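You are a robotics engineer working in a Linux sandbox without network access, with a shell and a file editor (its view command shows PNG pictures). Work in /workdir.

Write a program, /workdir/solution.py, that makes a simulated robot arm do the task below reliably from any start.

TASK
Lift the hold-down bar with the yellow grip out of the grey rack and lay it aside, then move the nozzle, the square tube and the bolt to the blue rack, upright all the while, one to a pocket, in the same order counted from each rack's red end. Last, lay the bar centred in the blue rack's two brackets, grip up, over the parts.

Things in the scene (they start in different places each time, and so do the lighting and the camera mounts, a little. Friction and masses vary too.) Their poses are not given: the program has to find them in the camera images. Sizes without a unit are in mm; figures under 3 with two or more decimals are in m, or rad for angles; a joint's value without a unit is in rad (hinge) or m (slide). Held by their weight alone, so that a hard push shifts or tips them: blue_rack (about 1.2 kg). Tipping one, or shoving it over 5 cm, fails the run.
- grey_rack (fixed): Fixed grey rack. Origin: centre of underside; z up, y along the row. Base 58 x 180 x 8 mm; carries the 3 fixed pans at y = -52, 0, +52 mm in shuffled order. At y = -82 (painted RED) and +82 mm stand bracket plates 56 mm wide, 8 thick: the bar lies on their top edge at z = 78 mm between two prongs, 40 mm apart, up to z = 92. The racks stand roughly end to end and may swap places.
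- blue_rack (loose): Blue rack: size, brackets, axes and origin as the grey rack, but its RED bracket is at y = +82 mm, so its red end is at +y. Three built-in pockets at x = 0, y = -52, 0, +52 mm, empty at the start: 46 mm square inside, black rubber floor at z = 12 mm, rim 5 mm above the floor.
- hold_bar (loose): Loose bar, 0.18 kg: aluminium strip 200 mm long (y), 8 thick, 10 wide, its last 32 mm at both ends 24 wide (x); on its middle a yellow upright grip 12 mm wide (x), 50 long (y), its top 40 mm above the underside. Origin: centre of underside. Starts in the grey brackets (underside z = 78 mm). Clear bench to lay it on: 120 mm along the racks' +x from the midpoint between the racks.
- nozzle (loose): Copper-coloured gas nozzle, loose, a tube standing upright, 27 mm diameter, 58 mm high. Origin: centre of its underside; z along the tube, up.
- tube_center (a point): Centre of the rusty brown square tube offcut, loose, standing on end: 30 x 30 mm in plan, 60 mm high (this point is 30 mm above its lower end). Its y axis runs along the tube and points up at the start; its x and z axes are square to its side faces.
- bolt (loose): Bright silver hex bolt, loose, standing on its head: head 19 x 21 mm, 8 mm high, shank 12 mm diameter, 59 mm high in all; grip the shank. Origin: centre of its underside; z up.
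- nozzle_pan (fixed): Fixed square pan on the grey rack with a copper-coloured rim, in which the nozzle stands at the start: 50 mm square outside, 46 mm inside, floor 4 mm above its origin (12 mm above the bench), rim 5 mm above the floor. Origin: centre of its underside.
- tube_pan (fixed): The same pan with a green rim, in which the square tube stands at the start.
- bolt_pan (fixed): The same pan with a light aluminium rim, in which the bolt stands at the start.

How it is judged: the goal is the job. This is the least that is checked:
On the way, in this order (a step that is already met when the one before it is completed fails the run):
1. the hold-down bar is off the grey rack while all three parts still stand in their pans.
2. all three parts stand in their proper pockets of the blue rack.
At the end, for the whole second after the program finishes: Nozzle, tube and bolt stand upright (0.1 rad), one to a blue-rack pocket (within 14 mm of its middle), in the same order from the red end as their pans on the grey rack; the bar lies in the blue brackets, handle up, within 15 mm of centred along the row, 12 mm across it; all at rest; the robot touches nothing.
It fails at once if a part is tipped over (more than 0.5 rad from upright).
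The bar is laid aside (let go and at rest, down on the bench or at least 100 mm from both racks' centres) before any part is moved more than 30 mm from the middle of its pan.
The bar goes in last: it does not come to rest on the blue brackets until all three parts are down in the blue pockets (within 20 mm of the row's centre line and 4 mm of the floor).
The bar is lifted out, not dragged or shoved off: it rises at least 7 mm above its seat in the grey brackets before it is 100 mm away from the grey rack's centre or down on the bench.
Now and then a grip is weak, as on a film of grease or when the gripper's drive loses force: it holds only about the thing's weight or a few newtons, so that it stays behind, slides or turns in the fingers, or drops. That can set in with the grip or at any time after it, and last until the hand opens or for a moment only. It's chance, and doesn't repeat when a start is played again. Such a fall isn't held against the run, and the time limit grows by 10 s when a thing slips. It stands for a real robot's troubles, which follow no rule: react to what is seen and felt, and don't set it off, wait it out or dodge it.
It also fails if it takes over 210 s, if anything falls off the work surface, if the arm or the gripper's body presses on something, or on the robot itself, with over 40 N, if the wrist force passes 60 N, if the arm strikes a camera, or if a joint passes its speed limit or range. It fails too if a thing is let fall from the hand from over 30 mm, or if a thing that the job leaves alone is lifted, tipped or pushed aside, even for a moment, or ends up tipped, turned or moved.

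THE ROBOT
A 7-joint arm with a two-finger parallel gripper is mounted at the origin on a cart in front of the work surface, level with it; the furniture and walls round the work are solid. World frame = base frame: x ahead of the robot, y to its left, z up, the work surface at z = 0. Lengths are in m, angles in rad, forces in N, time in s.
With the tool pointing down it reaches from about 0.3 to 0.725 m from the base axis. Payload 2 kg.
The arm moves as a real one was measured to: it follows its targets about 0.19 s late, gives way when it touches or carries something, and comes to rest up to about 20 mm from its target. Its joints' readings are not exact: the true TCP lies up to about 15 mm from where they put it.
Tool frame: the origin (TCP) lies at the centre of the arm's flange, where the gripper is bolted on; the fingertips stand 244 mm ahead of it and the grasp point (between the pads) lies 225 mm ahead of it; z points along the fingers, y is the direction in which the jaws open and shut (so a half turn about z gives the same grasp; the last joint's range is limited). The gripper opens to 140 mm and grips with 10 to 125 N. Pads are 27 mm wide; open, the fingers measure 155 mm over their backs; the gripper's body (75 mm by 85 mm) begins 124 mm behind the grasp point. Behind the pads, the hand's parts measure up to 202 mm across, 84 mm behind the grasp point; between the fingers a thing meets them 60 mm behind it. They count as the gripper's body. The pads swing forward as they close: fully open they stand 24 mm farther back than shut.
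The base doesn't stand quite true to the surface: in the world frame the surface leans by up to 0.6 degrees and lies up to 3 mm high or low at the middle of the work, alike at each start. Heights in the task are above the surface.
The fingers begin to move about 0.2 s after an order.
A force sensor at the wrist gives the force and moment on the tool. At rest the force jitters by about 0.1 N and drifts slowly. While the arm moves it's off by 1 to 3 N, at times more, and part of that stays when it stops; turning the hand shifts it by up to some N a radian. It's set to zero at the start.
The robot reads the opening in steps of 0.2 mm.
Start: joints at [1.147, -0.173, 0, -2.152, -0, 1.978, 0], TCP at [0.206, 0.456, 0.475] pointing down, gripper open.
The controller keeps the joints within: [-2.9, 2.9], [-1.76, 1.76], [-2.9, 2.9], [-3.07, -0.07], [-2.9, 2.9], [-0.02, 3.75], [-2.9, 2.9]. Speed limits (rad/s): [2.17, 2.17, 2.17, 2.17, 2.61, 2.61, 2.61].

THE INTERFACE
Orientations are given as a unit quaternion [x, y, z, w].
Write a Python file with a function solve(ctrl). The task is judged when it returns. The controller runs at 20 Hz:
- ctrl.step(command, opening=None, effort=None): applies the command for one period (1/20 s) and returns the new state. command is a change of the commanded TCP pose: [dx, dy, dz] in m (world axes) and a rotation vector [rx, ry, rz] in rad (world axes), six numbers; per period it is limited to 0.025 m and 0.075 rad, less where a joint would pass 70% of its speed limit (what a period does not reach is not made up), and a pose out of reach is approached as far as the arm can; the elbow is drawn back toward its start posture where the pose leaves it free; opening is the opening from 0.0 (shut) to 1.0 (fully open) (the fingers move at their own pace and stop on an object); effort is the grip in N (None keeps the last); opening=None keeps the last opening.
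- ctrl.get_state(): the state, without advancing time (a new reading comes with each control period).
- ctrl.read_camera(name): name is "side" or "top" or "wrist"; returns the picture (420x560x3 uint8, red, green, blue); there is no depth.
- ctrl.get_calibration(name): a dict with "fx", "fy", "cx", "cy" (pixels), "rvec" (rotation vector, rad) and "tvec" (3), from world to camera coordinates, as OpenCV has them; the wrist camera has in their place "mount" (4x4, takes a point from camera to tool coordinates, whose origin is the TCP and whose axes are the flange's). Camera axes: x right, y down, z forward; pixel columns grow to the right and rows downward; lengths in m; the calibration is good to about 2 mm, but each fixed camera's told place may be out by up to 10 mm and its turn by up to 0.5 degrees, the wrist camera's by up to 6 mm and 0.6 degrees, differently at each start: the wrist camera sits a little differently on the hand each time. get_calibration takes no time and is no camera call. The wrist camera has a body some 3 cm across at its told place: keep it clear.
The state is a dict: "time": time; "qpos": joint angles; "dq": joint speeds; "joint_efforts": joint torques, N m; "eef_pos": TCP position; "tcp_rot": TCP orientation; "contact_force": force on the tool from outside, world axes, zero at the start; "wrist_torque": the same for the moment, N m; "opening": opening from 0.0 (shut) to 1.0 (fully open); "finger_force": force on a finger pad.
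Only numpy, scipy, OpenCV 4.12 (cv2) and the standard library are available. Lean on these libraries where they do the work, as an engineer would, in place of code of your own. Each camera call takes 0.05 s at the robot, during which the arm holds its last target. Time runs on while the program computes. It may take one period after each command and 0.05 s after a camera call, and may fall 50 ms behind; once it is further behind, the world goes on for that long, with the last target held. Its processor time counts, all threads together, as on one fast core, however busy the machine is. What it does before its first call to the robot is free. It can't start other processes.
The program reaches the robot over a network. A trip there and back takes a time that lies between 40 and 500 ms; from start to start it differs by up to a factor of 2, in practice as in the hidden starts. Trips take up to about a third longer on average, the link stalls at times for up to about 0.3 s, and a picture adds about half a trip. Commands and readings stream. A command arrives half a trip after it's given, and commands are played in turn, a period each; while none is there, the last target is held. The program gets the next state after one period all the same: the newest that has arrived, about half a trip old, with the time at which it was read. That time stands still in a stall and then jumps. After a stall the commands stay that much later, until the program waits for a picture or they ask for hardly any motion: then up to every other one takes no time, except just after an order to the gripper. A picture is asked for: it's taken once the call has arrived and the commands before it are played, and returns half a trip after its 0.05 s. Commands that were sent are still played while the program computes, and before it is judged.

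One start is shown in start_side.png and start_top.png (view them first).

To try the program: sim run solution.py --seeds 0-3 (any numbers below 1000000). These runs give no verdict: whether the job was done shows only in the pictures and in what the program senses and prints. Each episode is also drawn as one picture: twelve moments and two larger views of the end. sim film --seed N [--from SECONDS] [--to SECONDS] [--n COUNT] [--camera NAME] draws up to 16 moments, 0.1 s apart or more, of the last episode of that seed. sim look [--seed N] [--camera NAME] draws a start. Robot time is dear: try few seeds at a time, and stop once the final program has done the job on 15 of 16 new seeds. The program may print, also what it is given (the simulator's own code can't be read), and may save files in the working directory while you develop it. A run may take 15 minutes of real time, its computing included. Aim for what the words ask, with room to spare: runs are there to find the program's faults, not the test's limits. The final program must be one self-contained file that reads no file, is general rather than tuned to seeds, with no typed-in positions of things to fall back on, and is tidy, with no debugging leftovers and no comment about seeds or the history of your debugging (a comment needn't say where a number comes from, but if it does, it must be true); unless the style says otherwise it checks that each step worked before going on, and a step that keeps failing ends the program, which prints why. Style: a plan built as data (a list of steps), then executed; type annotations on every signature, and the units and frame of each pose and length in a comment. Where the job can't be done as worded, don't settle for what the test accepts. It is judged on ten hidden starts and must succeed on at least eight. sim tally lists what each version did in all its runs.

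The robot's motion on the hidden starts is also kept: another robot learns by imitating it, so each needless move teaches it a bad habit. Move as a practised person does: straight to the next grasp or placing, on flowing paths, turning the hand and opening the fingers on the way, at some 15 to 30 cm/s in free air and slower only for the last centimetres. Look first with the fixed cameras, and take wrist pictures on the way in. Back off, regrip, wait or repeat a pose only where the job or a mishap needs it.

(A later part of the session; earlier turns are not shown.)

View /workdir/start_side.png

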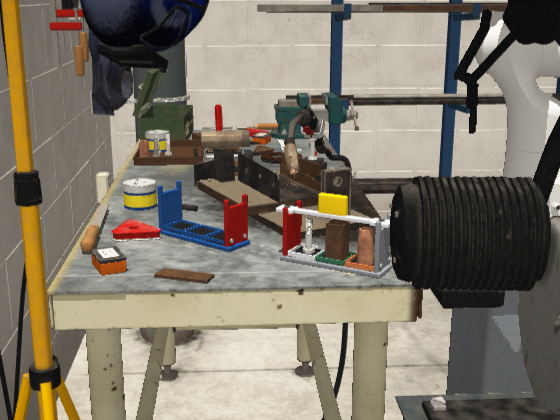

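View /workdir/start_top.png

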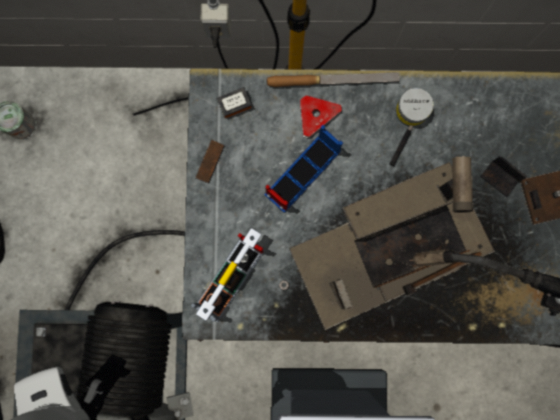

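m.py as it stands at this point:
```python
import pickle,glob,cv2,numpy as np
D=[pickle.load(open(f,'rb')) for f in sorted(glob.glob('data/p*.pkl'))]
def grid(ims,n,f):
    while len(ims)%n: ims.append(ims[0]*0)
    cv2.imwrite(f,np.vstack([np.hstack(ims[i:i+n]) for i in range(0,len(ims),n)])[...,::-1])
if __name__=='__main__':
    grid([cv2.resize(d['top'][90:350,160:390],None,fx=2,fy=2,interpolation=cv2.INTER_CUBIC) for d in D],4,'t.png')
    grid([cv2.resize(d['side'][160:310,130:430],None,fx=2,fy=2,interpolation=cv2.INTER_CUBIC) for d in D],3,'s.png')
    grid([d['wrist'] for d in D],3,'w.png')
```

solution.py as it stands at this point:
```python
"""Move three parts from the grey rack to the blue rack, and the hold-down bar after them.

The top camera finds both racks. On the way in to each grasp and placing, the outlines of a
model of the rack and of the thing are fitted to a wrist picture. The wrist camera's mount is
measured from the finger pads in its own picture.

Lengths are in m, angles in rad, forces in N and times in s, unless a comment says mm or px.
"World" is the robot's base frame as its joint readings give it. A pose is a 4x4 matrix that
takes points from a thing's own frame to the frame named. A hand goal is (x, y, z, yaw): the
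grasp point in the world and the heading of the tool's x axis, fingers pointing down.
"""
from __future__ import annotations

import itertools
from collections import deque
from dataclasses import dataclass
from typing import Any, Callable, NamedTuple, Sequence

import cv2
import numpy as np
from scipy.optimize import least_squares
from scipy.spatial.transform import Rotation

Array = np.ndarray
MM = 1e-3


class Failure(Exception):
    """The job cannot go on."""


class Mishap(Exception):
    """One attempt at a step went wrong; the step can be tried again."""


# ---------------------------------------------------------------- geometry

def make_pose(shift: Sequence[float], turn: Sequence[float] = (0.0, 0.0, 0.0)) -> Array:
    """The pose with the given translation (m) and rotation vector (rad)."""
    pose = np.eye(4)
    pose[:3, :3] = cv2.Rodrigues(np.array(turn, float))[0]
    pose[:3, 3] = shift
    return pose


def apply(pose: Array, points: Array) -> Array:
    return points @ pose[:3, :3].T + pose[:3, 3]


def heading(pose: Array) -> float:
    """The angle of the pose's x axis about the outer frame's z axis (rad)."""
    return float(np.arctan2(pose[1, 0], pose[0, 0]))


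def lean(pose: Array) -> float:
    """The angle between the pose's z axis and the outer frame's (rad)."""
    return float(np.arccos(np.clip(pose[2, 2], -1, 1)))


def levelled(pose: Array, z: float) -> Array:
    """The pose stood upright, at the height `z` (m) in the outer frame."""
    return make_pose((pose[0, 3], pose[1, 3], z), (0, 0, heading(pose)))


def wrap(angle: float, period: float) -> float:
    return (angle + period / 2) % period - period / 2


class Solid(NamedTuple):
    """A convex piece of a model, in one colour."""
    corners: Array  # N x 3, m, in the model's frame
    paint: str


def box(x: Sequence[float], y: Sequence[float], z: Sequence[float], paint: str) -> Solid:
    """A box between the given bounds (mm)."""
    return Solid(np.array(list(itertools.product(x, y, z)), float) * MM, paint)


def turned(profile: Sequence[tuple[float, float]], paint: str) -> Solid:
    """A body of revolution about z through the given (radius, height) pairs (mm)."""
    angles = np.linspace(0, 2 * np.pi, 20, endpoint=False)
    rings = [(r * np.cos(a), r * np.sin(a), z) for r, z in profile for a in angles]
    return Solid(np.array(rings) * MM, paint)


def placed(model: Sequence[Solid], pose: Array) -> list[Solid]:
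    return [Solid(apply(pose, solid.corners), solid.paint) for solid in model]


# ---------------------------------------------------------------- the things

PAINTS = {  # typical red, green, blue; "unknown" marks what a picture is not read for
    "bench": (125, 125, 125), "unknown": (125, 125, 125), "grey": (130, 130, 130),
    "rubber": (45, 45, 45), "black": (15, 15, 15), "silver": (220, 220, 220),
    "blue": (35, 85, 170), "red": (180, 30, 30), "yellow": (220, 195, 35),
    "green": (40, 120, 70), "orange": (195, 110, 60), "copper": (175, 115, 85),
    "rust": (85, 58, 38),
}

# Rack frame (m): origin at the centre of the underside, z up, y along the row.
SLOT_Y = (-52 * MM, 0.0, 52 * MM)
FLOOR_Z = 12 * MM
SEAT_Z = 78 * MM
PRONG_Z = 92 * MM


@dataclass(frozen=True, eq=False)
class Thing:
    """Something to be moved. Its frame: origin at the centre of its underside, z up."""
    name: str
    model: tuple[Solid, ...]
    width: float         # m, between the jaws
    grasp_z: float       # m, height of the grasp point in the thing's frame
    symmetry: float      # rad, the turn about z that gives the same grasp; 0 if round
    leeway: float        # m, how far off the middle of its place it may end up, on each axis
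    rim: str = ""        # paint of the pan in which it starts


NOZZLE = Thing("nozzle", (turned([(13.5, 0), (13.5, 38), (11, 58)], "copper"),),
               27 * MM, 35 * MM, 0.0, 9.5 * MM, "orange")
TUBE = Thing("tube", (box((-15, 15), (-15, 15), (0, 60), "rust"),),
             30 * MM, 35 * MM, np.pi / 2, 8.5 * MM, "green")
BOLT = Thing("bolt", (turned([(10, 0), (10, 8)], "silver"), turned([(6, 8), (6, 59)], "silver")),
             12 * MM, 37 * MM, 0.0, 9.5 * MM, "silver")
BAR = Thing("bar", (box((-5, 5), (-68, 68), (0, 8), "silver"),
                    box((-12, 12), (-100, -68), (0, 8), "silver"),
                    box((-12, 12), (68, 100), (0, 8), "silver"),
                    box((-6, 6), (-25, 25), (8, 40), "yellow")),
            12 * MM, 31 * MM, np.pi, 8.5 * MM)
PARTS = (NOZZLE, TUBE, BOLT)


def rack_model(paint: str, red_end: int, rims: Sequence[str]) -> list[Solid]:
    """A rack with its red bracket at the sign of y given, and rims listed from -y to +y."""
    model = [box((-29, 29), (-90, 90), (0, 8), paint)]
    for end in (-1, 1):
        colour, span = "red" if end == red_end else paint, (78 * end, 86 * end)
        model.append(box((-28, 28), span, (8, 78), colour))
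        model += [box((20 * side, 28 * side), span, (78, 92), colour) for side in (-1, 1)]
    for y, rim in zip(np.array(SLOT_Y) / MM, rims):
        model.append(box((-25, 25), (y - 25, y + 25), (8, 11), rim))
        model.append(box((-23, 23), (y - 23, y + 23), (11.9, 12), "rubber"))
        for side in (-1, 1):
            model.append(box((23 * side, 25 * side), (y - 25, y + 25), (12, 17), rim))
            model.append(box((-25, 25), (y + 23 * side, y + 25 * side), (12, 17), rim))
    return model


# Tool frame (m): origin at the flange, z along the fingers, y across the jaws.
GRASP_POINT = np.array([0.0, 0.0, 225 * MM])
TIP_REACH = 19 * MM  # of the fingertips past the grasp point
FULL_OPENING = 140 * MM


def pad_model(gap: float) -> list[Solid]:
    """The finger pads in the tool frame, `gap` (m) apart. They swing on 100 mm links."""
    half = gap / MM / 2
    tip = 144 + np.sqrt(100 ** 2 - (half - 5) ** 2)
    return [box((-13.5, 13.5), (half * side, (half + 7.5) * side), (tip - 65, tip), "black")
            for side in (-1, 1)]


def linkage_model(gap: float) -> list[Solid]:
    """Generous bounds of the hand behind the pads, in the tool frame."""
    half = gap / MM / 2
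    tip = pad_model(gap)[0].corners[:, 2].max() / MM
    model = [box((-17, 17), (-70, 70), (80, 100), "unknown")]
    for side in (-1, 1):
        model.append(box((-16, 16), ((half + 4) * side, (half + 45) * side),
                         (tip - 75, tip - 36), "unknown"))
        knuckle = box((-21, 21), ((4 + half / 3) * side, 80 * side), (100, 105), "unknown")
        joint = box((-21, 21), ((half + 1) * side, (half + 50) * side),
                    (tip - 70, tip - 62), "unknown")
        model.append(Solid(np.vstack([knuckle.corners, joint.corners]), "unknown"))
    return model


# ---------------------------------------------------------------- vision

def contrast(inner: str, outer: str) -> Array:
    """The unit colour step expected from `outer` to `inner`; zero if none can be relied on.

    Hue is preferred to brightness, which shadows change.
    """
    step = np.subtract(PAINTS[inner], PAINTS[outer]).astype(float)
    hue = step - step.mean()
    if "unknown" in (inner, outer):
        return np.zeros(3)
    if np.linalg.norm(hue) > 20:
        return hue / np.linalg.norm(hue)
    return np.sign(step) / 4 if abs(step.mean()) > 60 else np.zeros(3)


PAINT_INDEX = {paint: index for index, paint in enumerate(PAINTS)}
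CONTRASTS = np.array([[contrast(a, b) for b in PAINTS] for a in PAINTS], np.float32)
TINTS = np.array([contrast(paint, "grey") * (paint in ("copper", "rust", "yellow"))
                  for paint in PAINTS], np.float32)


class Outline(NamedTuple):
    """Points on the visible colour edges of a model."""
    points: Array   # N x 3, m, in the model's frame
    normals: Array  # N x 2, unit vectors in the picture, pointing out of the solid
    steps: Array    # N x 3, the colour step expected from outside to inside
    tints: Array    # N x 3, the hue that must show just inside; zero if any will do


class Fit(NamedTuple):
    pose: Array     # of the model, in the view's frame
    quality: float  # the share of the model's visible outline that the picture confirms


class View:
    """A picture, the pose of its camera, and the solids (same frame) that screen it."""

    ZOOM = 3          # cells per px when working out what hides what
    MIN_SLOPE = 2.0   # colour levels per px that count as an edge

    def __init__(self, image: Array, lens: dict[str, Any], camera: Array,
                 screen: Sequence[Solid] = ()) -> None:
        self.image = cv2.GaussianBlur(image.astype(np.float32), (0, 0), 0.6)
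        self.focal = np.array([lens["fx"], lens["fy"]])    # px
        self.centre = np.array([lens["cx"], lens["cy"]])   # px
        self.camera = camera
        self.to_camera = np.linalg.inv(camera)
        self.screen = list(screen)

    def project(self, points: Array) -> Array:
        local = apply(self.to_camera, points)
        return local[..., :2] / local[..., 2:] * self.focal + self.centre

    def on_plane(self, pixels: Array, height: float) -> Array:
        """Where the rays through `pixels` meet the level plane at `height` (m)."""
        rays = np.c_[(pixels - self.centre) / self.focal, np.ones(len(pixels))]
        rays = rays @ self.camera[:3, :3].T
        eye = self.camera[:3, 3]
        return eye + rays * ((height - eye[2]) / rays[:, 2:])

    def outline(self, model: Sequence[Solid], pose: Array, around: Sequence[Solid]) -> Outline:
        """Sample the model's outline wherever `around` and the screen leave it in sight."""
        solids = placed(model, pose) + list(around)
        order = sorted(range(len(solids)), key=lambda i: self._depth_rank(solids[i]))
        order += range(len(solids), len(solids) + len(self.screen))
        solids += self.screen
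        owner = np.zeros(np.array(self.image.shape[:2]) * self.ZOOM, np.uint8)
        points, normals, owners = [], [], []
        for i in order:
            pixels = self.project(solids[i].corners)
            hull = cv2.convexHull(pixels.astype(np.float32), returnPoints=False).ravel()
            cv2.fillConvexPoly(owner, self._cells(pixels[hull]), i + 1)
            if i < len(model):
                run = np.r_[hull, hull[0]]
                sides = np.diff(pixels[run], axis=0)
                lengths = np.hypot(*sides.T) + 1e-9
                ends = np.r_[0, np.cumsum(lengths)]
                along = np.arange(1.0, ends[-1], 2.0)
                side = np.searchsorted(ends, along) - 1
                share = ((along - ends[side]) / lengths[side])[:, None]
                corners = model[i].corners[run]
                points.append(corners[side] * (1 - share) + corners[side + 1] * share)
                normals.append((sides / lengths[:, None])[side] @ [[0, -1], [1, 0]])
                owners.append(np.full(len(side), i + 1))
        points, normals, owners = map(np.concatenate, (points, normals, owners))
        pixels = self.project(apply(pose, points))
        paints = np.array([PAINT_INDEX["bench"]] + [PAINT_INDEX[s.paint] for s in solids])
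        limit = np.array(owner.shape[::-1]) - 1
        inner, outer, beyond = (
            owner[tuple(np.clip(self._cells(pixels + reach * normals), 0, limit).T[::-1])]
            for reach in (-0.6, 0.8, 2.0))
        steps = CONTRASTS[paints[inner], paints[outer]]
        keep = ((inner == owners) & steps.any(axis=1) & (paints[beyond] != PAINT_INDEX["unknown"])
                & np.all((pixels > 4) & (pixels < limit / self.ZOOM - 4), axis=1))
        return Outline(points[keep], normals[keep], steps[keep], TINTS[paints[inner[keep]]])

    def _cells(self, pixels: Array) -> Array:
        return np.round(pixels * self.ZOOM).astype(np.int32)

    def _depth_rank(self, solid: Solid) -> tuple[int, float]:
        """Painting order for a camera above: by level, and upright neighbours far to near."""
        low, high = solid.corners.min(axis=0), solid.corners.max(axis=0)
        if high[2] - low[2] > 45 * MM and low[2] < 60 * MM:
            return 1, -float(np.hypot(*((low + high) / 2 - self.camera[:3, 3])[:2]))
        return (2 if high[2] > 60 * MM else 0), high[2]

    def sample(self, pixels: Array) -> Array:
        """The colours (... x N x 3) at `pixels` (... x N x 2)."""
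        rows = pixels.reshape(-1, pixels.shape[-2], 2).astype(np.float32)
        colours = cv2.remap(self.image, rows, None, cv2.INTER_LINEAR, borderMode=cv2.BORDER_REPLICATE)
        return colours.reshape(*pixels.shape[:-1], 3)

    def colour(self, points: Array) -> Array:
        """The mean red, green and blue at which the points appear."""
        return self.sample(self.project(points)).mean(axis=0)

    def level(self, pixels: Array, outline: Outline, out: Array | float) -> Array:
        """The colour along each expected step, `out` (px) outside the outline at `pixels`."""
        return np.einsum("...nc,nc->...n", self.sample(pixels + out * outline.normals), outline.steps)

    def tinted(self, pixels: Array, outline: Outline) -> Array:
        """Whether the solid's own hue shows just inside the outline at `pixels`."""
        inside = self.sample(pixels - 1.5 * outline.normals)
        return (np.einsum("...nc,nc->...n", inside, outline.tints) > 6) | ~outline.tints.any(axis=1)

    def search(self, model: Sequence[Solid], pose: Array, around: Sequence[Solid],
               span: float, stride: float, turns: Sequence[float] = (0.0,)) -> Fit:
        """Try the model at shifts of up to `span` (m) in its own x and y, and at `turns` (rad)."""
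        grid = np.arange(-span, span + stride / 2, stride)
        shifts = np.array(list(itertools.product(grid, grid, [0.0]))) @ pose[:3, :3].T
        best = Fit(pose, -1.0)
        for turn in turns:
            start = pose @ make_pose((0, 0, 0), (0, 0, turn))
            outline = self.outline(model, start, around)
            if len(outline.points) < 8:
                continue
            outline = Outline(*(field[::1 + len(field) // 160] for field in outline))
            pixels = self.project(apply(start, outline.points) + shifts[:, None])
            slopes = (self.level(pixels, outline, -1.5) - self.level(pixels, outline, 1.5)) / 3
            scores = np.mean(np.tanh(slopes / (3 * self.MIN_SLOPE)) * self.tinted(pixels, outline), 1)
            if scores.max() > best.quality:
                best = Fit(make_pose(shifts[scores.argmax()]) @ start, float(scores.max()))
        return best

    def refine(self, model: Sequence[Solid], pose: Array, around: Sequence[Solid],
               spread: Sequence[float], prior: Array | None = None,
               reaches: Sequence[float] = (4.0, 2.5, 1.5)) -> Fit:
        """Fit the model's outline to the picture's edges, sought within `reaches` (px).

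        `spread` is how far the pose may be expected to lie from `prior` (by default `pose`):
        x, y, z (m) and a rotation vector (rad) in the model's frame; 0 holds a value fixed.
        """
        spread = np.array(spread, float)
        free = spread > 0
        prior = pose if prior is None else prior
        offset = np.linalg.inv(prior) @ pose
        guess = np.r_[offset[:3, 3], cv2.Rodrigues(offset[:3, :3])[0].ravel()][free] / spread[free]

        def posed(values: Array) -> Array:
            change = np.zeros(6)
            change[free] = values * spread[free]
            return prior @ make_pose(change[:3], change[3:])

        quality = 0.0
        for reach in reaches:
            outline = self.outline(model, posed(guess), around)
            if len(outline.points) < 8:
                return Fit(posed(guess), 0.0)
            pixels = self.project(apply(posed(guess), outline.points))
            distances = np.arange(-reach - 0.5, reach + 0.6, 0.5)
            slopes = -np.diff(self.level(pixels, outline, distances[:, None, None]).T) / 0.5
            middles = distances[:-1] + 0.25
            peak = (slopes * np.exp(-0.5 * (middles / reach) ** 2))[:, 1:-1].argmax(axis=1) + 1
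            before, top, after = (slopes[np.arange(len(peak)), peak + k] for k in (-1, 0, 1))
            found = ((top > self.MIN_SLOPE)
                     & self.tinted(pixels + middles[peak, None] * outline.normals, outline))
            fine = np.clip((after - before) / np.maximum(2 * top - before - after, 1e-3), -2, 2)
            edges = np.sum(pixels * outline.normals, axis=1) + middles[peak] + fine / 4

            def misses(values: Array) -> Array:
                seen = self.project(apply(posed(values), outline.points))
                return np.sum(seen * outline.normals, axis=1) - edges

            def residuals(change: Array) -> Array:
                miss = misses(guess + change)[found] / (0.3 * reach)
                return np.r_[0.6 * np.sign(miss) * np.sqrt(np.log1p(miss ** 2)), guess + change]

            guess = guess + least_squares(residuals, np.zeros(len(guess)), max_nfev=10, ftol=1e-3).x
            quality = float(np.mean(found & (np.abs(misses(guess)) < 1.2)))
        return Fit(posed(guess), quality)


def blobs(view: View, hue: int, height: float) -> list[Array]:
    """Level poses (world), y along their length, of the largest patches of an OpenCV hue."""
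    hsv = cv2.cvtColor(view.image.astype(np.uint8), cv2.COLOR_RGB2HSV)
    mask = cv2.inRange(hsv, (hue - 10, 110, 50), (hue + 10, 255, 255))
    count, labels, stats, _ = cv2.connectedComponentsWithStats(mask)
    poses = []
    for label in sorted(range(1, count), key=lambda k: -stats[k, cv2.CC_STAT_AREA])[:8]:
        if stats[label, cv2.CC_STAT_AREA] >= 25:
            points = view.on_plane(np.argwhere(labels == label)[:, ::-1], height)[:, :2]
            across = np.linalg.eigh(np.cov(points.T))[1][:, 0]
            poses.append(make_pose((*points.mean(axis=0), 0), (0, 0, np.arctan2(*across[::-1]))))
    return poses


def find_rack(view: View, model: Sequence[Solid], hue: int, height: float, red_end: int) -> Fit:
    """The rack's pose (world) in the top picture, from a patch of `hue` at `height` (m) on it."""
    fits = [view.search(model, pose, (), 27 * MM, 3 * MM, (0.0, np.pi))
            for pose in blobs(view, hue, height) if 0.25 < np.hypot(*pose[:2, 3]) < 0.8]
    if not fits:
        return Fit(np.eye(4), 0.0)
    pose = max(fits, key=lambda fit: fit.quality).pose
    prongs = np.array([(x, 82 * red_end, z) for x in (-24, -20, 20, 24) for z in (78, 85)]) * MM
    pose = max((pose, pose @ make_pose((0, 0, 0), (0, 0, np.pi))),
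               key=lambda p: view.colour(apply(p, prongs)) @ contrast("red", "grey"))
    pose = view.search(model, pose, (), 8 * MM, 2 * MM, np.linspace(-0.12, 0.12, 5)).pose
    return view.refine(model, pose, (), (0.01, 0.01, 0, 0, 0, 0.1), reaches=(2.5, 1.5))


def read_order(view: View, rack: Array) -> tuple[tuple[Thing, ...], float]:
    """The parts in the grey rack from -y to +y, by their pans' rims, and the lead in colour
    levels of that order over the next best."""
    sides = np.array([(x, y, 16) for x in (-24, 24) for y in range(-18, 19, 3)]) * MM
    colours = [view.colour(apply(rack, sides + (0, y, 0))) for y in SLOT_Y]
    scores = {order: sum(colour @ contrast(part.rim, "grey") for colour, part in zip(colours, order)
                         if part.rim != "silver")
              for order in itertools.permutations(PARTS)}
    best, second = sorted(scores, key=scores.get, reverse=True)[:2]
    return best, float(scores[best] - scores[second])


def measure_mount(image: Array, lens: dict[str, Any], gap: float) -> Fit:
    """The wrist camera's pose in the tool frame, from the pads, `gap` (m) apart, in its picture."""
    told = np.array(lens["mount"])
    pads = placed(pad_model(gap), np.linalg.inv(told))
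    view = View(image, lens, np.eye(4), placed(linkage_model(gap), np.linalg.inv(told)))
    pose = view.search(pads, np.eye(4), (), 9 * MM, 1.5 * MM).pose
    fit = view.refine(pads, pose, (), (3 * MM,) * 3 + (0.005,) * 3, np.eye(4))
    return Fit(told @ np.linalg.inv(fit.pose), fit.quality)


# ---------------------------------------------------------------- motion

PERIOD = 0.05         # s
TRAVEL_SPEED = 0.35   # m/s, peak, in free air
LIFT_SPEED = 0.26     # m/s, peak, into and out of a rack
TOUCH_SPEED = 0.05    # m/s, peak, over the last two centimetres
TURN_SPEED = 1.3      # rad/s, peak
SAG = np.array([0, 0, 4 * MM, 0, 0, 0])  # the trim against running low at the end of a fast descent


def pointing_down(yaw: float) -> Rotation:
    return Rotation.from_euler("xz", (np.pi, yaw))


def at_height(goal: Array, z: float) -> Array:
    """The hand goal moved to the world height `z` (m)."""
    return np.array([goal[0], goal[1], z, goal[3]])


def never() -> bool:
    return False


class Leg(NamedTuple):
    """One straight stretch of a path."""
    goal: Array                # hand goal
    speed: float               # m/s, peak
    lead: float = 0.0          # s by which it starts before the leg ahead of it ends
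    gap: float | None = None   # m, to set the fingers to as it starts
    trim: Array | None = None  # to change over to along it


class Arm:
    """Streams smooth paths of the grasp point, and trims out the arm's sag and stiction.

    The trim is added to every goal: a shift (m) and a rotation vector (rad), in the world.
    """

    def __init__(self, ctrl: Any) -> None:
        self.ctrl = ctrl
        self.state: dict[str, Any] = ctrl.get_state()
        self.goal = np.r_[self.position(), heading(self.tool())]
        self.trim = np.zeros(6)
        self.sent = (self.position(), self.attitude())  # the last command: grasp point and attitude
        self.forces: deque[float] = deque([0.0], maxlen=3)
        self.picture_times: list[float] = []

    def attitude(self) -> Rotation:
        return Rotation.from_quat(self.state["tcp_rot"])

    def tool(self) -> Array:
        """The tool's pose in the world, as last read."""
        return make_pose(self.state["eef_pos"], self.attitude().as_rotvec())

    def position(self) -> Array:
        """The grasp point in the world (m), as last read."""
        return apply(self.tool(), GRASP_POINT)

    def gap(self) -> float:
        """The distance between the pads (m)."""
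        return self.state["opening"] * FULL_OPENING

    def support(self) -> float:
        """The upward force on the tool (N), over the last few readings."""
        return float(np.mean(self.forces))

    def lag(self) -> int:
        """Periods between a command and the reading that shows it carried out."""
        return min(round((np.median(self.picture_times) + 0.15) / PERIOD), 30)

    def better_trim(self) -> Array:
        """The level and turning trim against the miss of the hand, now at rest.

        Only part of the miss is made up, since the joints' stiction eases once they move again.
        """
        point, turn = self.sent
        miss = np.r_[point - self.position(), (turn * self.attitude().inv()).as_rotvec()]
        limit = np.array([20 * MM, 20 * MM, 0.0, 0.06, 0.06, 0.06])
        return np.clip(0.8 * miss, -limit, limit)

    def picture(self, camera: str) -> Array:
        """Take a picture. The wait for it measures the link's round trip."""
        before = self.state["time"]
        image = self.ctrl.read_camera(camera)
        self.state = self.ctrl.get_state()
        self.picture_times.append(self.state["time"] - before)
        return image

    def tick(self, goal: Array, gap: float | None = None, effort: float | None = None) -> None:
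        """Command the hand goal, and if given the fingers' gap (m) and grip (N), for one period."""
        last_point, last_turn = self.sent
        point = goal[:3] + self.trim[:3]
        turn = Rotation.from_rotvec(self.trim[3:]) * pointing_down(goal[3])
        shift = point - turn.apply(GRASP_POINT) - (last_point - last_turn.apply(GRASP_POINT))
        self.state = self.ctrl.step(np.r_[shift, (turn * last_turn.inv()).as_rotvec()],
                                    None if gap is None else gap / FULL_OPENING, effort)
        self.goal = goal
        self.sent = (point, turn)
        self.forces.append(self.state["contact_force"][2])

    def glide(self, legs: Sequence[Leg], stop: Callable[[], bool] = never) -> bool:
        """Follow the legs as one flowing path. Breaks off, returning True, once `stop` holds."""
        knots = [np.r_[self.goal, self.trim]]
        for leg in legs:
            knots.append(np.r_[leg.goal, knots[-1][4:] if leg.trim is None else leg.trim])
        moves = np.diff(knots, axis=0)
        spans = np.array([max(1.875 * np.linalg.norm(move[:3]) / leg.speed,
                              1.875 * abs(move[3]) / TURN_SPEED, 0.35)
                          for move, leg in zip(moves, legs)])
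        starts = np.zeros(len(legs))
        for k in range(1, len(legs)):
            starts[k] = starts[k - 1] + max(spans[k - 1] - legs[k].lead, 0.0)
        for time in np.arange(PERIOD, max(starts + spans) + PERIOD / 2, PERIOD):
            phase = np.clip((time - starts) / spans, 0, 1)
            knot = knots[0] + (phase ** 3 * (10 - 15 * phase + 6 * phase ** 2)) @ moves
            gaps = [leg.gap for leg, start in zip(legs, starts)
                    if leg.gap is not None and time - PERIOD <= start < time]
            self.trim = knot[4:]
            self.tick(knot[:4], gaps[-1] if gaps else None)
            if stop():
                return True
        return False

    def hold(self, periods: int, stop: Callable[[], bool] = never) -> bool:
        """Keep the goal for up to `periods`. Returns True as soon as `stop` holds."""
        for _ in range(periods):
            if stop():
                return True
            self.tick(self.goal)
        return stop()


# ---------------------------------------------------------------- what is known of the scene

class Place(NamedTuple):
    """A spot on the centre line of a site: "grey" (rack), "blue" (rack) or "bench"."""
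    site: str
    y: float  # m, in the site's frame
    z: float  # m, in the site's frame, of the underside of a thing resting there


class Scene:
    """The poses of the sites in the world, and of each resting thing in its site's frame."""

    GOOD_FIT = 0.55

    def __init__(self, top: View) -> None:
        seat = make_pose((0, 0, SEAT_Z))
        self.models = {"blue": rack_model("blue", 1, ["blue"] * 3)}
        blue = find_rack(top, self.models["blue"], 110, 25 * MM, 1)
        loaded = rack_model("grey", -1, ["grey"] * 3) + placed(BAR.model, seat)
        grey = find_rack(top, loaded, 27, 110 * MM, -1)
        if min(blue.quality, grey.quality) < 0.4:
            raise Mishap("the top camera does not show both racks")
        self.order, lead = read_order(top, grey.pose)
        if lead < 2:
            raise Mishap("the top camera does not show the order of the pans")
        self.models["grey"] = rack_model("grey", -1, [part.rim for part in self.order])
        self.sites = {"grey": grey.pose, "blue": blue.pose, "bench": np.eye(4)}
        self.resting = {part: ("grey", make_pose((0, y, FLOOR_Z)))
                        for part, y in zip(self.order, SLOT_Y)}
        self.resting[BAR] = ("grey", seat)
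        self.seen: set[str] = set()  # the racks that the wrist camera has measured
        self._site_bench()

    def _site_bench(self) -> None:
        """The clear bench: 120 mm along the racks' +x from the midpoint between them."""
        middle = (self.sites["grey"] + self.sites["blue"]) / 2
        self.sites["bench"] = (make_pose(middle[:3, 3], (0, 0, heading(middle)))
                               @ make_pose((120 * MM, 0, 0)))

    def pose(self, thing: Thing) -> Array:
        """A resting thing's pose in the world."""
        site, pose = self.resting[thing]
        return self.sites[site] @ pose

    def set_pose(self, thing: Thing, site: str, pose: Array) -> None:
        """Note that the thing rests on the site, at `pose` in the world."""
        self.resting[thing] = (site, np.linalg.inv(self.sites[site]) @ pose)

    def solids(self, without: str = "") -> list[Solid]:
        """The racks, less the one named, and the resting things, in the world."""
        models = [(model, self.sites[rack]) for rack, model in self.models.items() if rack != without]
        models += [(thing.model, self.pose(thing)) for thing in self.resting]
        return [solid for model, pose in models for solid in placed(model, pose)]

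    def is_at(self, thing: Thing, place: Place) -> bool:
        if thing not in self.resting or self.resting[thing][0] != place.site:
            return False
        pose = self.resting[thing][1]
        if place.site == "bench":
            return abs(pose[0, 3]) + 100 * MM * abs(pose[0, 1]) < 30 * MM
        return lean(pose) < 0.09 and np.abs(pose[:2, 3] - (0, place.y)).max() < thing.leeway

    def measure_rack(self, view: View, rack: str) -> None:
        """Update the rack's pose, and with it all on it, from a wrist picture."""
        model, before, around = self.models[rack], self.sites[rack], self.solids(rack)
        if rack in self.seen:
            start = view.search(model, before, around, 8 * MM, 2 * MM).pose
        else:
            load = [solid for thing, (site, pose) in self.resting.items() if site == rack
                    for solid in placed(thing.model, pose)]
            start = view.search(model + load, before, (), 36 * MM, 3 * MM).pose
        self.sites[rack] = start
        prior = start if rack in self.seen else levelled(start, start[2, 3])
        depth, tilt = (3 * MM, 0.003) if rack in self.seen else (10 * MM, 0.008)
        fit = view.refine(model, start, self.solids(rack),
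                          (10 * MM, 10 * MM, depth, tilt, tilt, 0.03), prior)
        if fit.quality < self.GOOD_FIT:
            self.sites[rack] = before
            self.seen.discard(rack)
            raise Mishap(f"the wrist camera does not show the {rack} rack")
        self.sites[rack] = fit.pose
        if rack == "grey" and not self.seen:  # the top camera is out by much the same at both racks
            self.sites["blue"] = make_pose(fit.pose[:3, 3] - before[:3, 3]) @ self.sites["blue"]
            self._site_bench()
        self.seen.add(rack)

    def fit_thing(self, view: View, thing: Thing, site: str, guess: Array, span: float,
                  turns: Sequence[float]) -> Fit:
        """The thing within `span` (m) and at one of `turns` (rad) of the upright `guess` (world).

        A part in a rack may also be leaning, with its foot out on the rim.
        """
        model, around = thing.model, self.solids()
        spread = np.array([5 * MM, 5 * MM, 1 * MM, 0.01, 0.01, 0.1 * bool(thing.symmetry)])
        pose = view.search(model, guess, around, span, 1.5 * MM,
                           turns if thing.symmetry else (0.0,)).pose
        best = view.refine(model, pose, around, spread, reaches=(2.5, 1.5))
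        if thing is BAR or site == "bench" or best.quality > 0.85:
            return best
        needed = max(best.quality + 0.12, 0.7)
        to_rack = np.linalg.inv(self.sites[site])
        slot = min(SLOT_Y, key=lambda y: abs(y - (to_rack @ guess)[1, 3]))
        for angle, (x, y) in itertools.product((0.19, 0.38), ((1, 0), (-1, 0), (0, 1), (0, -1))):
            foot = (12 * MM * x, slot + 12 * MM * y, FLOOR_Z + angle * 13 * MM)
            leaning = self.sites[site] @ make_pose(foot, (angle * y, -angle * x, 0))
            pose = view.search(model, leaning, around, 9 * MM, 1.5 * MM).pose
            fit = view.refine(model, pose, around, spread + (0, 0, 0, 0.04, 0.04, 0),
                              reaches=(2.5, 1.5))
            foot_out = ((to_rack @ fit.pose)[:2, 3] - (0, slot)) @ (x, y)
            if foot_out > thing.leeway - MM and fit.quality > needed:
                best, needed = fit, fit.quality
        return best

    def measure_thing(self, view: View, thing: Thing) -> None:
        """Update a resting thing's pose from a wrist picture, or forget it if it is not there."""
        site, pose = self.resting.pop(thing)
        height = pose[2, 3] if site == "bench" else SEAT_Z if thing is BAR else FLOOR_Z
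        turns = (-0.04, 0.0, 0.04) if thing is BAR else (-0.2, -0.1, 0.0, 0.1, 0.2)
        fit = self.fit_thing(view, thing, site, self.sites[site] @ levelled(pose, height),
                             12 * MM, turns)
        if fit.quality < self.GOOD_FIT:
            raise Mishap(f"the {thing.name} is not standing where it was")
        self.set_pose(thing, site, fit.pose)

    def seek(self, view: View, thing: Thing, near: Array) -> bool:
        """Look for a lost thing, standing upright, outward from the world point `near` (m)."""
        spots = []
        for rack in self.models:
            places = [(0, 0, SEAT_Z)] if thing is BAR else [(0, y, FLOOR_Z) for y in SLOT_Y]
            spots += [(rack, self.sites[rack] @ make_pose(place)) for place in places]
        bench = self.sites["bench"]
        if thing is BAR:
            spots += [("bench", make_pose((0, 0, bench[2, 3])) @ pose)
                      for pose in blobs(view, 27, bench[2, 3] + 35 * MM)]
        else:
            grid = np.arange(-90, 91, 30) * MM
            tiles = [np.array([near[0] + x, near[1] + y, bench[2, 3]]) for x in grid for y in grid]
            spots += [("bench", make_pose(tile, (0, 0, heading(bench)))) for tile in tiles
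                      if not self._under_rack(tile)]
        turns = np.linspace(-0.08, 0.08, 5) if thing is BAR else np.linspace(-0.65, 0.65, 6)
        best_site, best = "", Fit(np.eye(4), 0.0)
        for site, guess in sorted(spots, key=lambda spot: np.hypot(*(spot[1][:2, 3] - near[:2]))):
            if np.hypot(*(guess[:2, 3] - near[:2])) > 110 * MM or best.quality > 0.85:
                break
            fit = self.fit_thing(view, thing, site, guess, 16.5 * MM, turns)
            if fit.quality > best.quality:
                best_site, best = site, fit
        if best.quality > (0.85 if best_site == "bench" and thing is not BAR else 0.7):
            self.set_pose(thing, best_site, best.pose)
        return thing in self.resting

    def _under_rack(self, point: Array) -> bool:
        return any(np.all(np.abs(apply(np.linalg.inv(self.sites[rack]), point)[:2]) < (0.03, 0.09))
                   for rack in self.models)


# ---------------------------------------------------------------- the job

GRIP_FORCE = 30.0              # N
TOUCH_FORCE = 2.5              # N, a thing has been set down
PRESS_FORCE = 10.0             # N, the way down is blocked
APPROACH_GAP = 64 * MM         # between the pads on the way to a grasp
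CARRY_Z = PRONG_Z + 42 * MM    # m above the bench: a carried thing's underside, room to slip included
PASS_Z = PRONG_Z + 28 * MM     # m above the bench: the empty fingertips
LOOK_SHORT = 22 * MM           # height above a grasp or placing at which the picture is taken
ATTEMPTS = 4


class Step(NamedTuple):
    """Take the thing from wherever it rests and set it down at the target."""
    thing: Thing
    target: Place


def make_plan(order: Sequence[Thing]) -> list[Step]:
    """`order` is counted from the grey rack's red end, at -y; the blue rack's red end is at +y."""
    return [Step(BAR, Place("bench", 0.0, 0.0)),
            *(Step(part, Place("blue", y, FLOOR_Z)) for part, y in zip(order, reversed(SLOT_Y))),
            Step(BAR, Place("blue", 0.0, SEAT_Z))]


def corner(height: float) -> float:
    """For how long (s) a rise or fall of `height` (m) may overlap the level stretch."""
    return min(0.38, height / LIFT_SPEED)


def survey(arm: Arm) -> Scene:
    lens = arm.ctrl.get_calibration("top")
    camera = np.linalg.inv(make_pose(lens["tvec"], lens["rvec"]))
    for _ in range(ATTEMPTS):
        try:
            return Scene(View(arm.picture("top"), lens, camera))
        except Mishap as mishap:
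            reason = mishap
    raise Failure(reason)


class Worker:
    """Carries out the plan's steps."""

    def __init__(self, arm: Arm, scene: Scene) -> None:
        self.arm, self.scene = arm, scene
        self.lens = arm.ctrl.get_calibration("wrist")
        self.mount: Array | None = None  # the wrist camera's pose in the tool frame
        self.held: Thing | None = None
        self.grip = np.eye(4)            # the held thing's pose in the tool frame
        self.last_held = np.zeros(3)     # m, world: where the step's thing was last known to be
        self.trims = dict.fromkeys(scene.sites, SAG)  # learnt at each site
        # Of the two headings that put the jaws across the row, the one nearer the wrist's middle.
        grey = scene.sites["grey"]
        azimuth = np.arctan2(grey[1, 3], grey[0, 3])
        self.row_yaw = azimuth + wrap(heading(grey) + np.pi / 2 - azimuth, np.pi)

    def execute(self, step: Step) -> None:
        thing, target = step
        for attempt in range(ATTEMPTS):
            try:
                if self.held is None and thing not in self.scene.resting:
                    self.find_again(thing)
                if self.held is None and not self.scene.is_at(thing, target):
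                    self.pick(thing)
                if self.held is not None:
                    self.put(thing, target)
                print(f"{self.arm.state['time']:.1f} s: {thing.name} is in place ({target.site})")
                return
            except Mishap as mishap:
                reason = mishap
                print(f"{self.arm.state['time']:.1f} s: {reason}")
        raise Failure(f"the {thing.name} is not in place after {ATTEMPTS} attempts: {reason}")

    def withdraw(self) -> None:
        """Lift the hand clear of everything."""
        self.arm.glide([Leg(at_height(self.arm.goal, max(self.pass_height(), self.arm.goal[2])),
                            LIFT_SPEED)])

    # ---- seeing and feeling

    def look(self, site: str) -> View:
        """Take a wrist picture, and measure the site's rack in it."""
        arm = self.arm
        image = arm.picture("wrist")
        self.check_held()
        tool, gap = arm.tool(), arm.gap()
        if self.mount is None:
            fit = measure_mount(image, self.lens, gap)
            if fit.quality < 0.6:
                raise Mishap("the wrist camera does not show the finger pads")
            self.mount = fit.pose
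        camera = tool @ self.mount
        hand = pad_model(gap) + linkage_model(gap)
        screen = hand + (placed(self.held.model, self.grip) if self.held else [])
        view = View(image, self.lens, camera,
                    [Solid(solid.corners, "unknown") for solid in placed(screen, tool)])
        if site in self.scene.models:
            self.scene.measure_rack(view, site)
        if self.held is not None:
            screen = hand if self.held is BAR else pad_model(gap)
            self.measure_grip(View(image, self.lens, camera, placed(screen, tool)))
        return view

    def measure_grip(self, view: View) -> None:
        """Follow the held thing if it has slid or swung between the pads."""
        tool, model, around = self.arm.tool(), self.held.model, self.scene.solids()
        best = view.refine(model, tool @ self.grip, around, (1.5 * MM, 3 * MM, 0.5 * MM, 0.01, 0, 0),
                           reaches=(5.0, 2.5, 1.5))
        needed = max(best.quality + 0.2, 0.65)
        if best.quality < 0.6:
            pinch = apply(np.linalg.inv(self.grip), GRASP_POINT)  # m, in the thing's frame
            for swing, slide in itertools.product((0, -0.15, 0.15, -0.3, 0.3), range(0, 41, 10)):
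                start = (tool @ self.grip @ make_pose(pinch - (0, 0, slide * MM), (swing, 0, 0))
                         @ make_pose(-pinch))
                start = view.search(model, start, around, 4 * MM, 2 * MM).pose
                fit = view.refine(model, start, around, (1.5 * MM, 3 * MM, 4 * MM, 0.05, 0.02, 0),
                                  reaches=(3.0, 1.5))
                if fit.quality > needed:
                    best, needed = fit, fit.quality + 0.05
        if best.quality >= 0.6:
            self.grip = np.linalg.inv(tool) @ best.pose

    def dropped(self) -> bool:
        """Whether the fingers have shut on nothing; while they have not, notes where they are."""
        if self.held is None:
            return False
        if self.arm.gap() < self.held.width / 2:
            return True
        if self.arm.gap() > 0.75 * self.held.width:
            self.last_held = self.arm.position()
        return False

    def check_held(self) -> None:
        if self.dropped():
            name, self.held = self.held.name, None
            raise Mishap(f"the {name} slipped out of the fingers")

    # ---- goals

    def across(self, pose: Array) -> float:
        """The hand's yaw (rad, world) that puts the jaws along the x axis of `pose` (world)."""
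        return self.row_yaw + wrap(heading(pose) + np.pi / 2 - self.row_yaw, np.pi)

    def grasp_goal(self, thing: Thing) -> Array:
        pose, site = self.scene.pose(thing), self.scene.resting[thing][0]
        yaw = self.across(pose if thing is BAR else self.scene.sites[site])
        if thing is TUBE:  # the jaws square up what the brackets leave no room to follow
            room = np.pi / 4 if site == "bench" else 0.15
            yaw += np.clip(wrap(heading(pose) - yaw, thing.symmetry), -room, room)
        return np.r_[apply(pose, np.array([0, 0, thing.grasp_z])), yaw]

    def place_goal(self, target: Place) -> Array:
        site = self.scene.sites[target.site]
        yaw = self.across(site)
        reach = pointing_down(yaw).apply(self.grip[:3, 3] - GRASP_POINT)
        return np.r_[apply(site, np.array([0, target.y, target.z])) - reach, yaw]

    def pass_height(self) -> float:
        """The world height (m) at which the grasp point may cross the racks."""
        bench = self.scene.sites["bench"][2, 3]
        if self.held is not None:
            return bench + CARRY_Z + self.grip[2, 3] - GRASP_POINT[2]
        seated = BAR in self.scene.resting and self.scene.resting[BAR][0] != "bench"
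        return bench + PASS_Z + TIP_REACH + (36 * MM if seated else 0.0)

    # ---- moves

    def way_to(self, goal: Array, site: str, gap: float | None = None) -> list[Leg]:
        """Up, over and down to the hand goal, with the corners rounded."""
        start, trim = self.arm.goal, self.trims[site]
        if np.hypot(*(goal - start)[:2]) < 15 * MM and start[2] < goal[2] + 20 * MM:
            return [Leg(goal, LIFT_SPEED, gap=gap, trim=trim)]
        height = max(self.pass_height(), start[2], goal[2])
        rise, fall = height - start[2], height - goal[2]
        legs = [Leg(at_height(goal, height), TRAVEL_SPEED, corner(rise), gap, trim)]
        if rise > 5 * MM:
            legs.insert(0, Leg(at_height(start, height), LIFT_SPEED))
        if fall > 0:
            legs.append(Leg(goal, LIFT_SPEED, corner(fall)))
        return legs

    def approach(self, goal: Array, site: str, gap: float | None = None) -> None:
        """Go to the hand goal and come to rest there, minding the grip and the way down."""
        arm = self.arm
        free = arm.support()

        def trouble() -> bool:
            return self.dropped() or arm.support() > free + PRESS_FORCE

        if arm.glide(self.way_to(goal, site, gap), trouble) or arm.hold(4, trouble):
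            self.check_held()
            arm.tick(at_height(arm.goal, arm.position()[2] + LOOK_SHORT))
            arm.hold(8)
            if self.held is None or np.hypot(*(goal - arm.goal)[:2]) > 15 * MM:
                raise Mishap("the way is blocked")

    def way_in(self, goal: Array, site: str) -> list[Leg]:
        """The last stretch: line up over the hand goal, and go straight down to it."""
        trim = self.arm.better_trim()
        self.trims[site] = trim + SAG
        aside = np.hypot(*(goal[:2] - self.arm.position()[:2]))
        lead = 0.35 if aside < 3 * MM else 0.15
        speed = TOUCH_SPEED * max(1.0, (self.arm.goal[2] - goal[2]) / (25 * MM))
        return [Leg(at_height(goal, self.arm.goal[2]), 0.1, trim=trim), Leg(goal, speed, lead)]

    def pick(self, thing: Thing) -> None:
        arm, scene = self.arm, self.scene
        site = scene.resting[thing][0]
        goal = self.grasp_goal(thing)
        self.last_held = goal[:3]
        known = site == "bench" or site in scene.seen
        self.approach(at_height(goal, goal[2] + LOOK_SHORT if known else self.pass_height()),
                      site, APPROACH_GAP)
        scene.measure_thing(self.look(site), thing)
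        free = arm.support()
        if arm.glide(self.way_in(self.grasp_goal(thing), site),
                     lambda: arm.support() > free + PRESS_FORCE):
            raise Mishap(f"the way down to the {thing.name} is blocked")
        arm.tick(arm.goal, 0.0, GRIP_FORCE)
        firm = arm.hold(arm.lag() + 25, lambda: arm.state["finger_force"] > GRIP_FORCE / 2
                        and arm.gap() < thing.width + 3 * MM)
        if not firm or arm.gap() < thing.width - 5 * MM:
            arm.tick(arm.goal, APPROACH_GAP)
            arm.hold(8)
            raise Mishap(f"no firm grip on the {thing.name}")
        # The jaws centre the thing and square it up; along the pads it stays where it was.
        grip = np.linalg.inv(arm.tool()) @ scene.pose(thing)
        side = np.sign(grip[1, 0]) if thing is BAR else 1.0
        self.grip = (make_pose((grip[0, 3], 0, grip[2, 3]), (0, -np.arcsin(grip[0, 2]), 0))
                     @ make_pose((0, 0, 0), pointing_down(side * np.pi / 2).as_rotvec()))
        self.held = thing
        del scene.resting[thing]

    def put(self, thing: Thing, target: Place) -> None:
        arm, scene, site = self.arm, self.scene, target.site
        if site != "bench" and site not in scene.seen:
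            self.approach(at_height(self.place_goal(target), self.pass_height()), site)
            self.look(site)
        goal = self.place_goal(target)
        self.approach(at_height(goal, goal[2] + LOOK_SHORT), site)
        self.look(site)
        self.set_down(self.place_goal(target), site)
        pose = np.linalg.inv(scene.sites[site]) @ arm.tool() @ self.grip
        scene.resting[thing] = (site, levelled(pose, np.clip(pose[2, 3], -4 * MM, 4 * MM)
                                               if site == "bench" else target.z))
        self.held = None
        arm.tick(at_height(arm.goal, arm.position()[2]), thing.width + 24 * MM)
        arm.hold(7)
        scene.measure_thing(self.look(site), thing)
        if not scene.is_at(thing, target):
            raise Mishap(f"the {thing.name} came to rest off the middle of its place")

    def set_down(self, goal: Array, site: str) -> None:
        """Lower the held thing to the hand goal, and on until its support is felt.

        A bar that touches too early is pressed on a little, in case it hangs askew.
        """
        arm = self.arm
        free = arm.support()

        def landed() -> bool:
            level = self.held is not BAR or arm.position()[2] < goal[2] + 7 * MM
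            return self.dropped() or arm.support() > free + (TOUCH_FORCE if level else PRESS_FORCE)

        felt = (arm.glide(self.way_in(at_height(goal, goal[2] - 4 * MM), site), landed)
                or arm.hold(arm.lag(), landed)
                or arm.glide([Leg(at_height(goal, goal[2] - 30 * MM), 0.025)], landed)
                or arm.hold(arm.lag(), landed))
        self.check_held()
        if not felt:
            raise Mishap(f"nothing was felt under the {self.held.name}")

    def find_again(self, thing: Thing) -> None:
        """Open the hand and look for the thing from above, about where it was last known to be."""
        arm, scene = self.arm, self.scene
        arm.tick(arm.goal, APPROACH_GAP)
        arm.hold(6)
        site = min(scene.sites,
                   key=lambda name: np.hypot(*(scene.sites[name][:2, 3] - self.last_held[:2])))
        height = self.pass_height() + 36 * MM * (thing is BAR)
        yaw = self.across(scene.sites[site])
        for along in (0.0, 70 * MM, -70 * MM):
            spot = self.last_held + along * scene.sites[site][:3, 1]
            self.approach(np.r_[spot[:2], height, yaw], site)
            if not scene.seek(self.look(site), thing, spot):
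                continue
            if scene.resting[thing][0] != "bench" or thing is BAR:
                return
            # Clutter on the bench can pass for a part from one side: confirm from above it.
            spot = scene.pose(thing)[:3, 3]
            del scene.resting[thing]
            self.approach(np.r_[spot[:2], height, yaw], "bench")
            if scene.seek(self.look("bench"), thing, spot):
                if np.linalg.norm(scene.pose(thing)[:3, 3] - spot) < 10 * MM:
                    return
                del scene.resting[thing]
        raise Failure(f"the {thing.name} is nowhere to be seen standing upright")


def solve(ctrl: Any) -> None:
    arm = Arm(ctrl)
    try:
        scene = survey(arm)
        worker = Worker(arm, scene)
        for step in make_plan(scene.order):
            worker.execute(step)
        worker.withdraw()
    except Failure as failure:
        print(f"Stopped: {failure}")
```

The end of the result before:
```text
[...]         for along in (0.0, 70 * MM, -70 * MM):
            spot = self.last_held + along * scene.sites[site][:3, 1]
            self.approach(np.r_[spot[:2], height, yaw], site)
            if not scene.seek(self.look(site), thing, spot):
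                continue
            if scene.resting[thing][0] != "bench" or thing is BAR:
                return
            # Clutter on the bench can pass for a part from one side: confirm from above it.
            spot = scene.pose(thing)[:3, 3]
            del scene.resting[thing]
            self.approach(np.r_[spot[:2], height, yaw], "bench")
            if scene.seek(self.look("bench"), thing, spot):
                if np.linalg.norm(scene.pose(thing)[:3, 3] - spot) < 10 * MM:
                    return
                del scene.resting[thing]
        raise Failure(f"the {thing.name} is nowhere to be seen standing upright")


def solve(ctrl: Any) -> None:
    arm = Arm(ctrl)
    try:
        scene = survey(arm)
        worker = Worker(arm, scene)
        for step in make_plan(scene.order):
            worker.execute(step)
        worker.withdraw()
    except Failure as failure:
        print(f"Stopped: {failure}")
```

```bash
cd /workdir; python3 - <<'E'
def sub(s,a,b):
    assert s.count(a)==1,(s.count(a),a)
    return s.replace(a,b)
s=open('solution.py').read()
R=[
('''        scene.measure_thing(self.look(site), thing)
        if not scene.is_at(thing, target):''','''        try:
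            view = self.look(site)
        except Mishap:
            del scene.resting[thing]
            raise
        scene.measure_thing(view, thing)
        if not scene.is_at(thing, target):'''),
("for attempt in range(ATTEMPTS):","for _ in range(ATTEMPTS):"),
('''                print(f"{self.arm.state['time']:.1f} s: {thing.name} is in place ({target.site})")
''','''                x, y = (self.scene.resting[thing][1][:2, 3] - (0, target.y)) / MM
                print(f"{self.arm.state['time']:.1f} s: the {thing.name} is in place "
                      f"({target.site}), {x:+.1f} mm across and {y:+.1f} mm along the row")
'''),
('''        colours = cv2.remap(self.image, rows, None, cv2.INTER_LINEAR, borderMode=cv2.BORDER_REPLICATE)
''','''        colours = cv2.remap(self.image, rows, None, cv2.INTER_LINEAR,
                            borderMode=cv2.BORDER_REPLICATE)
'''),
('''        return np.einsum("...nc,nc->...n", self.sample(pixels + out * outline.normals), outline.steps)
''','''        return np.einsum("...nc,nc->...n", self.sample(pixels + out * outline.normals),
                         outline.steps)
'''),
('''            scores = np.mean(np.tanh(slopes / (3 * self.MIN_SLOPE)) * self.tinted(pixels, outline), 1)
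''','''            votes = np.tanh(slopes / (3 * self.MIN_SLOPE)) * self.tinted(pixels, outline)
            scores = votes.mean(axis=1)
'''),
('''        models = [(model, self.sites[rack]) for rack, model in self.models.items() if rack != without]
''','''        models = [(self.models[rack], self.sites[rack]) for rack in self.models if rack != without]
'''),
("# m above the bench: a carried thing's underside, room to slip included","# m above the bench: a carried thing, with room for it to slide"),
('''        best = view.refine(model, tool @ self.grip, around, (1.5 * MM, 3 * MM, 0.5 * MM, 0.01, 0, 0),
                           reaches=(5.0, 2.5, 1.5))''','''        best = view.refine(model, tool @ self.grip, around,
                           (1.5 * MM, 3 * MM, 0.5 * MM, 0.01, 0, 0), reaches=(5.0, 2.5, 1.5))'''),
("# between the pads on the way to a grasp","# m between the pads on the way to a grasp"),
("# height above a grasp or placing at which the picture is taken","# m above a grasp or placing, where the picture is taken"),
("TIP_REACH = 19 * MM  # of the fingertips past the grasp point\nFULL_OPENING = 140 * MM\n","TIP_REACH = 19 * MM      # of the fingertips past the grasp point\nFULL_OPENING = 140 * MM  # between the pads\n"),
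("SAG = np.array([0, 0, 4 * MM, 0, 0, 0])  # the trim against running low at the end of a fast descent","SAG = np.array([0, 0, 4 * MM, 0, 0, 0])  # trim (see Arm) against ending a fast descent low\nPEAK = 1.875          # peak over mean speed of a minimum-jerk move"),
("max(1.875 * np.linalg.norm","max(PEAK * np.linalg.norm"),("1.875 * abs(move[3])","PEAK * abs(move[3])"),
("# the last command: grasp point and attitude","# last command, world: grasp point (m), turn"),
('self.models["blue"], 110, 25','self.models["blue"], BLUE_HUE, 25'),("loaded, 27, 110","loaded, YELLOW_HUE, 110"),("blobs(view, 27, bench","blobs(view, YELLOW_HUE, bench"),
('''    "rust": (85, 58, 38),
}
''','''    "rust": (85, 58, 38),
}
BLUE_HUE, YELLOW_HUE = 110, 27  # on OpenCV's scale of 180
'''),
('''def apply(pose: Array, points: Array) -> Array:
''','''def apply(pose: Array, points: Array) -> Array:
    """The points (m) taken from the pose's own frame to the outer frame."""
'''),
('''def wrap(angle: float, period: float) -> float:
''','''def wrap(angle: float, period: float) -> float:
    """The angle (rad) brought within half a period of zero."""
'''),
('''def placed(model: Sequence[Solid], pose: Array) -> list[Solid]:
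''','''def placed(model: Sequence[Solid], pose: Array) -> list[Solid]:
    """The model's solids in the pose's outer frame."""
'''),
('''    def project(self, points: Array) -> Array:
''','''    def project(self, points: Array) -> Array:
        """The pixels at which the points (m, in the view's frame) appear."""
'''),
('''def pointing_down(yaw: float) -> Rotation:
''','''def pointing_down(yaw: float) -> Rotation:
    """The attitude with z down and x at `yaw` (rad) about the outer frame's z."""
'''),
('''    def is_at(self, thing: Thing, place: Place) -> bool:
''','''    def is_at(self, thing: Thing, place: Place) -> bool:
        """Whether the thing was last seen upright at the place; on the bench, within 30 mm."""
'''),
('''    def _under_rack(self, point: Array) -> bool:
''','''    def _under_rack(self, point: Array) -> bool:
        """Whether the world point (m) lies within a rack's footprint."""
'''),
('''def survey(arm: Arm) -> Scene:
''','''def survey(arm: Arm) -> Scene:
    """Find the racks and the order of the parts with the top camera."""
'''),
('''    def execute(self, step: Step) -> None:
''','''    def execute(self, step: Step) -> None:
        """Do the step, taking it up again after a mishap from wherever the thing then is."""
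'''),
('''    def grasp_goal(self, thing: Thing) -> Array:
''','''    def grasp_goal(self, thing: Thing) -> Array:
        """The hand goal (world) at which to grasp a resting thing."""
'''),
('''    def place_goal(self, target: Place) -> Array:
''','''    def place_goal(self, target: Place) -> Array:
        """The hand goal (world) that puts the held thing's underside on the target."""
'''),
('''    def pick(self, thing: Thing) -> None:
''','''    def pick(self, thing: Thing) -> None:
        """Go to the thing, measure it, grasp it, and check the grip by gap and force."""
'''),
('''    def put(self, thing: Thing, target: Place) -> None:
''','''    def put(self, thing: Thing, target: Place) -> None:
        """Carry the held thing to the target, set it down, let go, and check how it stands."""
'''),
("# learnt at each site","# the arm's trim, learnt at each site"),
]
for a,b in R: s=sub(s,a,b)
open('solution.py','w').write(s)
E
awk 'length>100{print FNR": "length}' solution.py; cp solution.py vis.py
for s in $(seq 200 239); do sim look --seed $s --camera top; done | awk '{print $2}' > looks.txt
cat > t.py <<'E'
from m import *
from vis import *
c=D[0]['top_cal']
for f in open('looks.txt').read().split():
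    v=View(cv2.imread(f)[...,::-1].copy(),c,np.linalg.inv(make_pose(c['tvec'],c['rvec'])))
    b=find_rack(v,rack_model('blue',1,['blue']*3),110,.025,1); g=find_rack(v,rack_model('grey',-1,['grey']*3)+placed(BAR.model,make_pose((0,0,SEAT_Z))),27,.11,-1)
    print('%.2f %.2f  yaw %.2f %.2f  d %.3f lead %.0f'%(b.quality,g.quality,heading(b.pose),heading(g.pose),np.linalg.norm(b.pose[:2,3]-g.pose[:2,3]),read_order(v,g.pose)[1]))
E
python3 t.py
```

```text
0.92 0.77  yaw 0.87 0.80  d 0.265 lead 11
0.73 0.83  yaw 0.94 0.93  d 0.249 lead 14
0.92 0.78  yaw 1.06 0.99  d 0.264 lead 13
0.91 0.80  yaw 0.92 0.84  d 0.231 lead 8
0.94 0.70  yaw 0.86 0.84  d 0.266 lead 12
0.55 0.76  yaw -2.33 0.84  d 0.303 lead 14
0.76 0.85  yaw 1.09 0.89  d 0.271 lead 6
0.85 0.62  yaw 0.88 0.98  d 0.286 lead 7
0.82 0.78  yaw 0.96 1.09  d 0.244 lead 12
0.95 0.88  yaw 1.02 0.77  d 0.259 lead 11
0.90 0.82  yaw 0.94 1.01  d 0.241 lead 13
0.83 0.82  yaw 0.97 0.99  d 0.242 lead 12
0.86 0.85  yaw 0.98 1.03  d 0.253 lead 5
0.95 0.80  yaw 0.79 0.90  d 0.253 lead 10
0.93 0.61  yaw 0.79 1.07  d 0.271 lead 9
0.98 0.80  yaw 0.96 1.06  d 0.253 lead 15
0.88 0.59  yaw 0.91 0.97  d 0.247 lead 7
0.89 0.75  yaw 1.03 1.01  d 0.238 lead 13
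0.80 0.93  yaw 0.82 1.00  d 0.244 lead 12
0.84 0.81  yaw 0.83 1.11  d 0.230 lead 6
0.88 0.73  yaw 1.13 1.12  d 0.225 lead 7
0.86 0.81  yaw 0.86 1.02  d 0.240 lead 7
0.91 0.62  yaw 0.96 1.09  d 0.303 lead 11
0.81 0.82  yaw 1.00 0.88  d 0.261 lead 9
0.92 0.78  yaw 1.10 0.82  d 0.266 lead 10
0.92 0.81  yaw 1.03 0.84  d 0.254 lead 10
0.87 0.83  yaw 0.77 1.06  d 0.278 lead 6
0.93 0.78  yaw 1.13 0.90  d 0.283 lead 10
0.93 0.89  yaw 1.09 0.83  d 0.273 lead 7
0.94 0.87  yaw 0.91 0.90  d 0.270 lead 12
0.96 0.85  yaw 1.10 1.13  d 0.273 lead 9
0.90 0.82  yaw 0.82 0.93  d 0.275 lead 7
0.85 0.81  yaw 0.88 0.83  d 0.267 lead 15
0.98 0.88  yaw 0.91 0.93  d 0.266 lead 8
0.97 0.74  yaw 0.84 0.89  d 0.247 lead 9
0.92 0.67  yaw 0.86 0.78  d 0.275 lead 12
0.82 0.71  yaw 1.00 1.06  d 0.238 lead 11
0.92 0.66  yaw 0.83 1.03  d 0.284 lead 10
0.95 0.87  yaw 0.88 0.98  d 0.289 lead 10
0.84 0.85  yaw 0.76 0.88  d 0.298 lead 14
```

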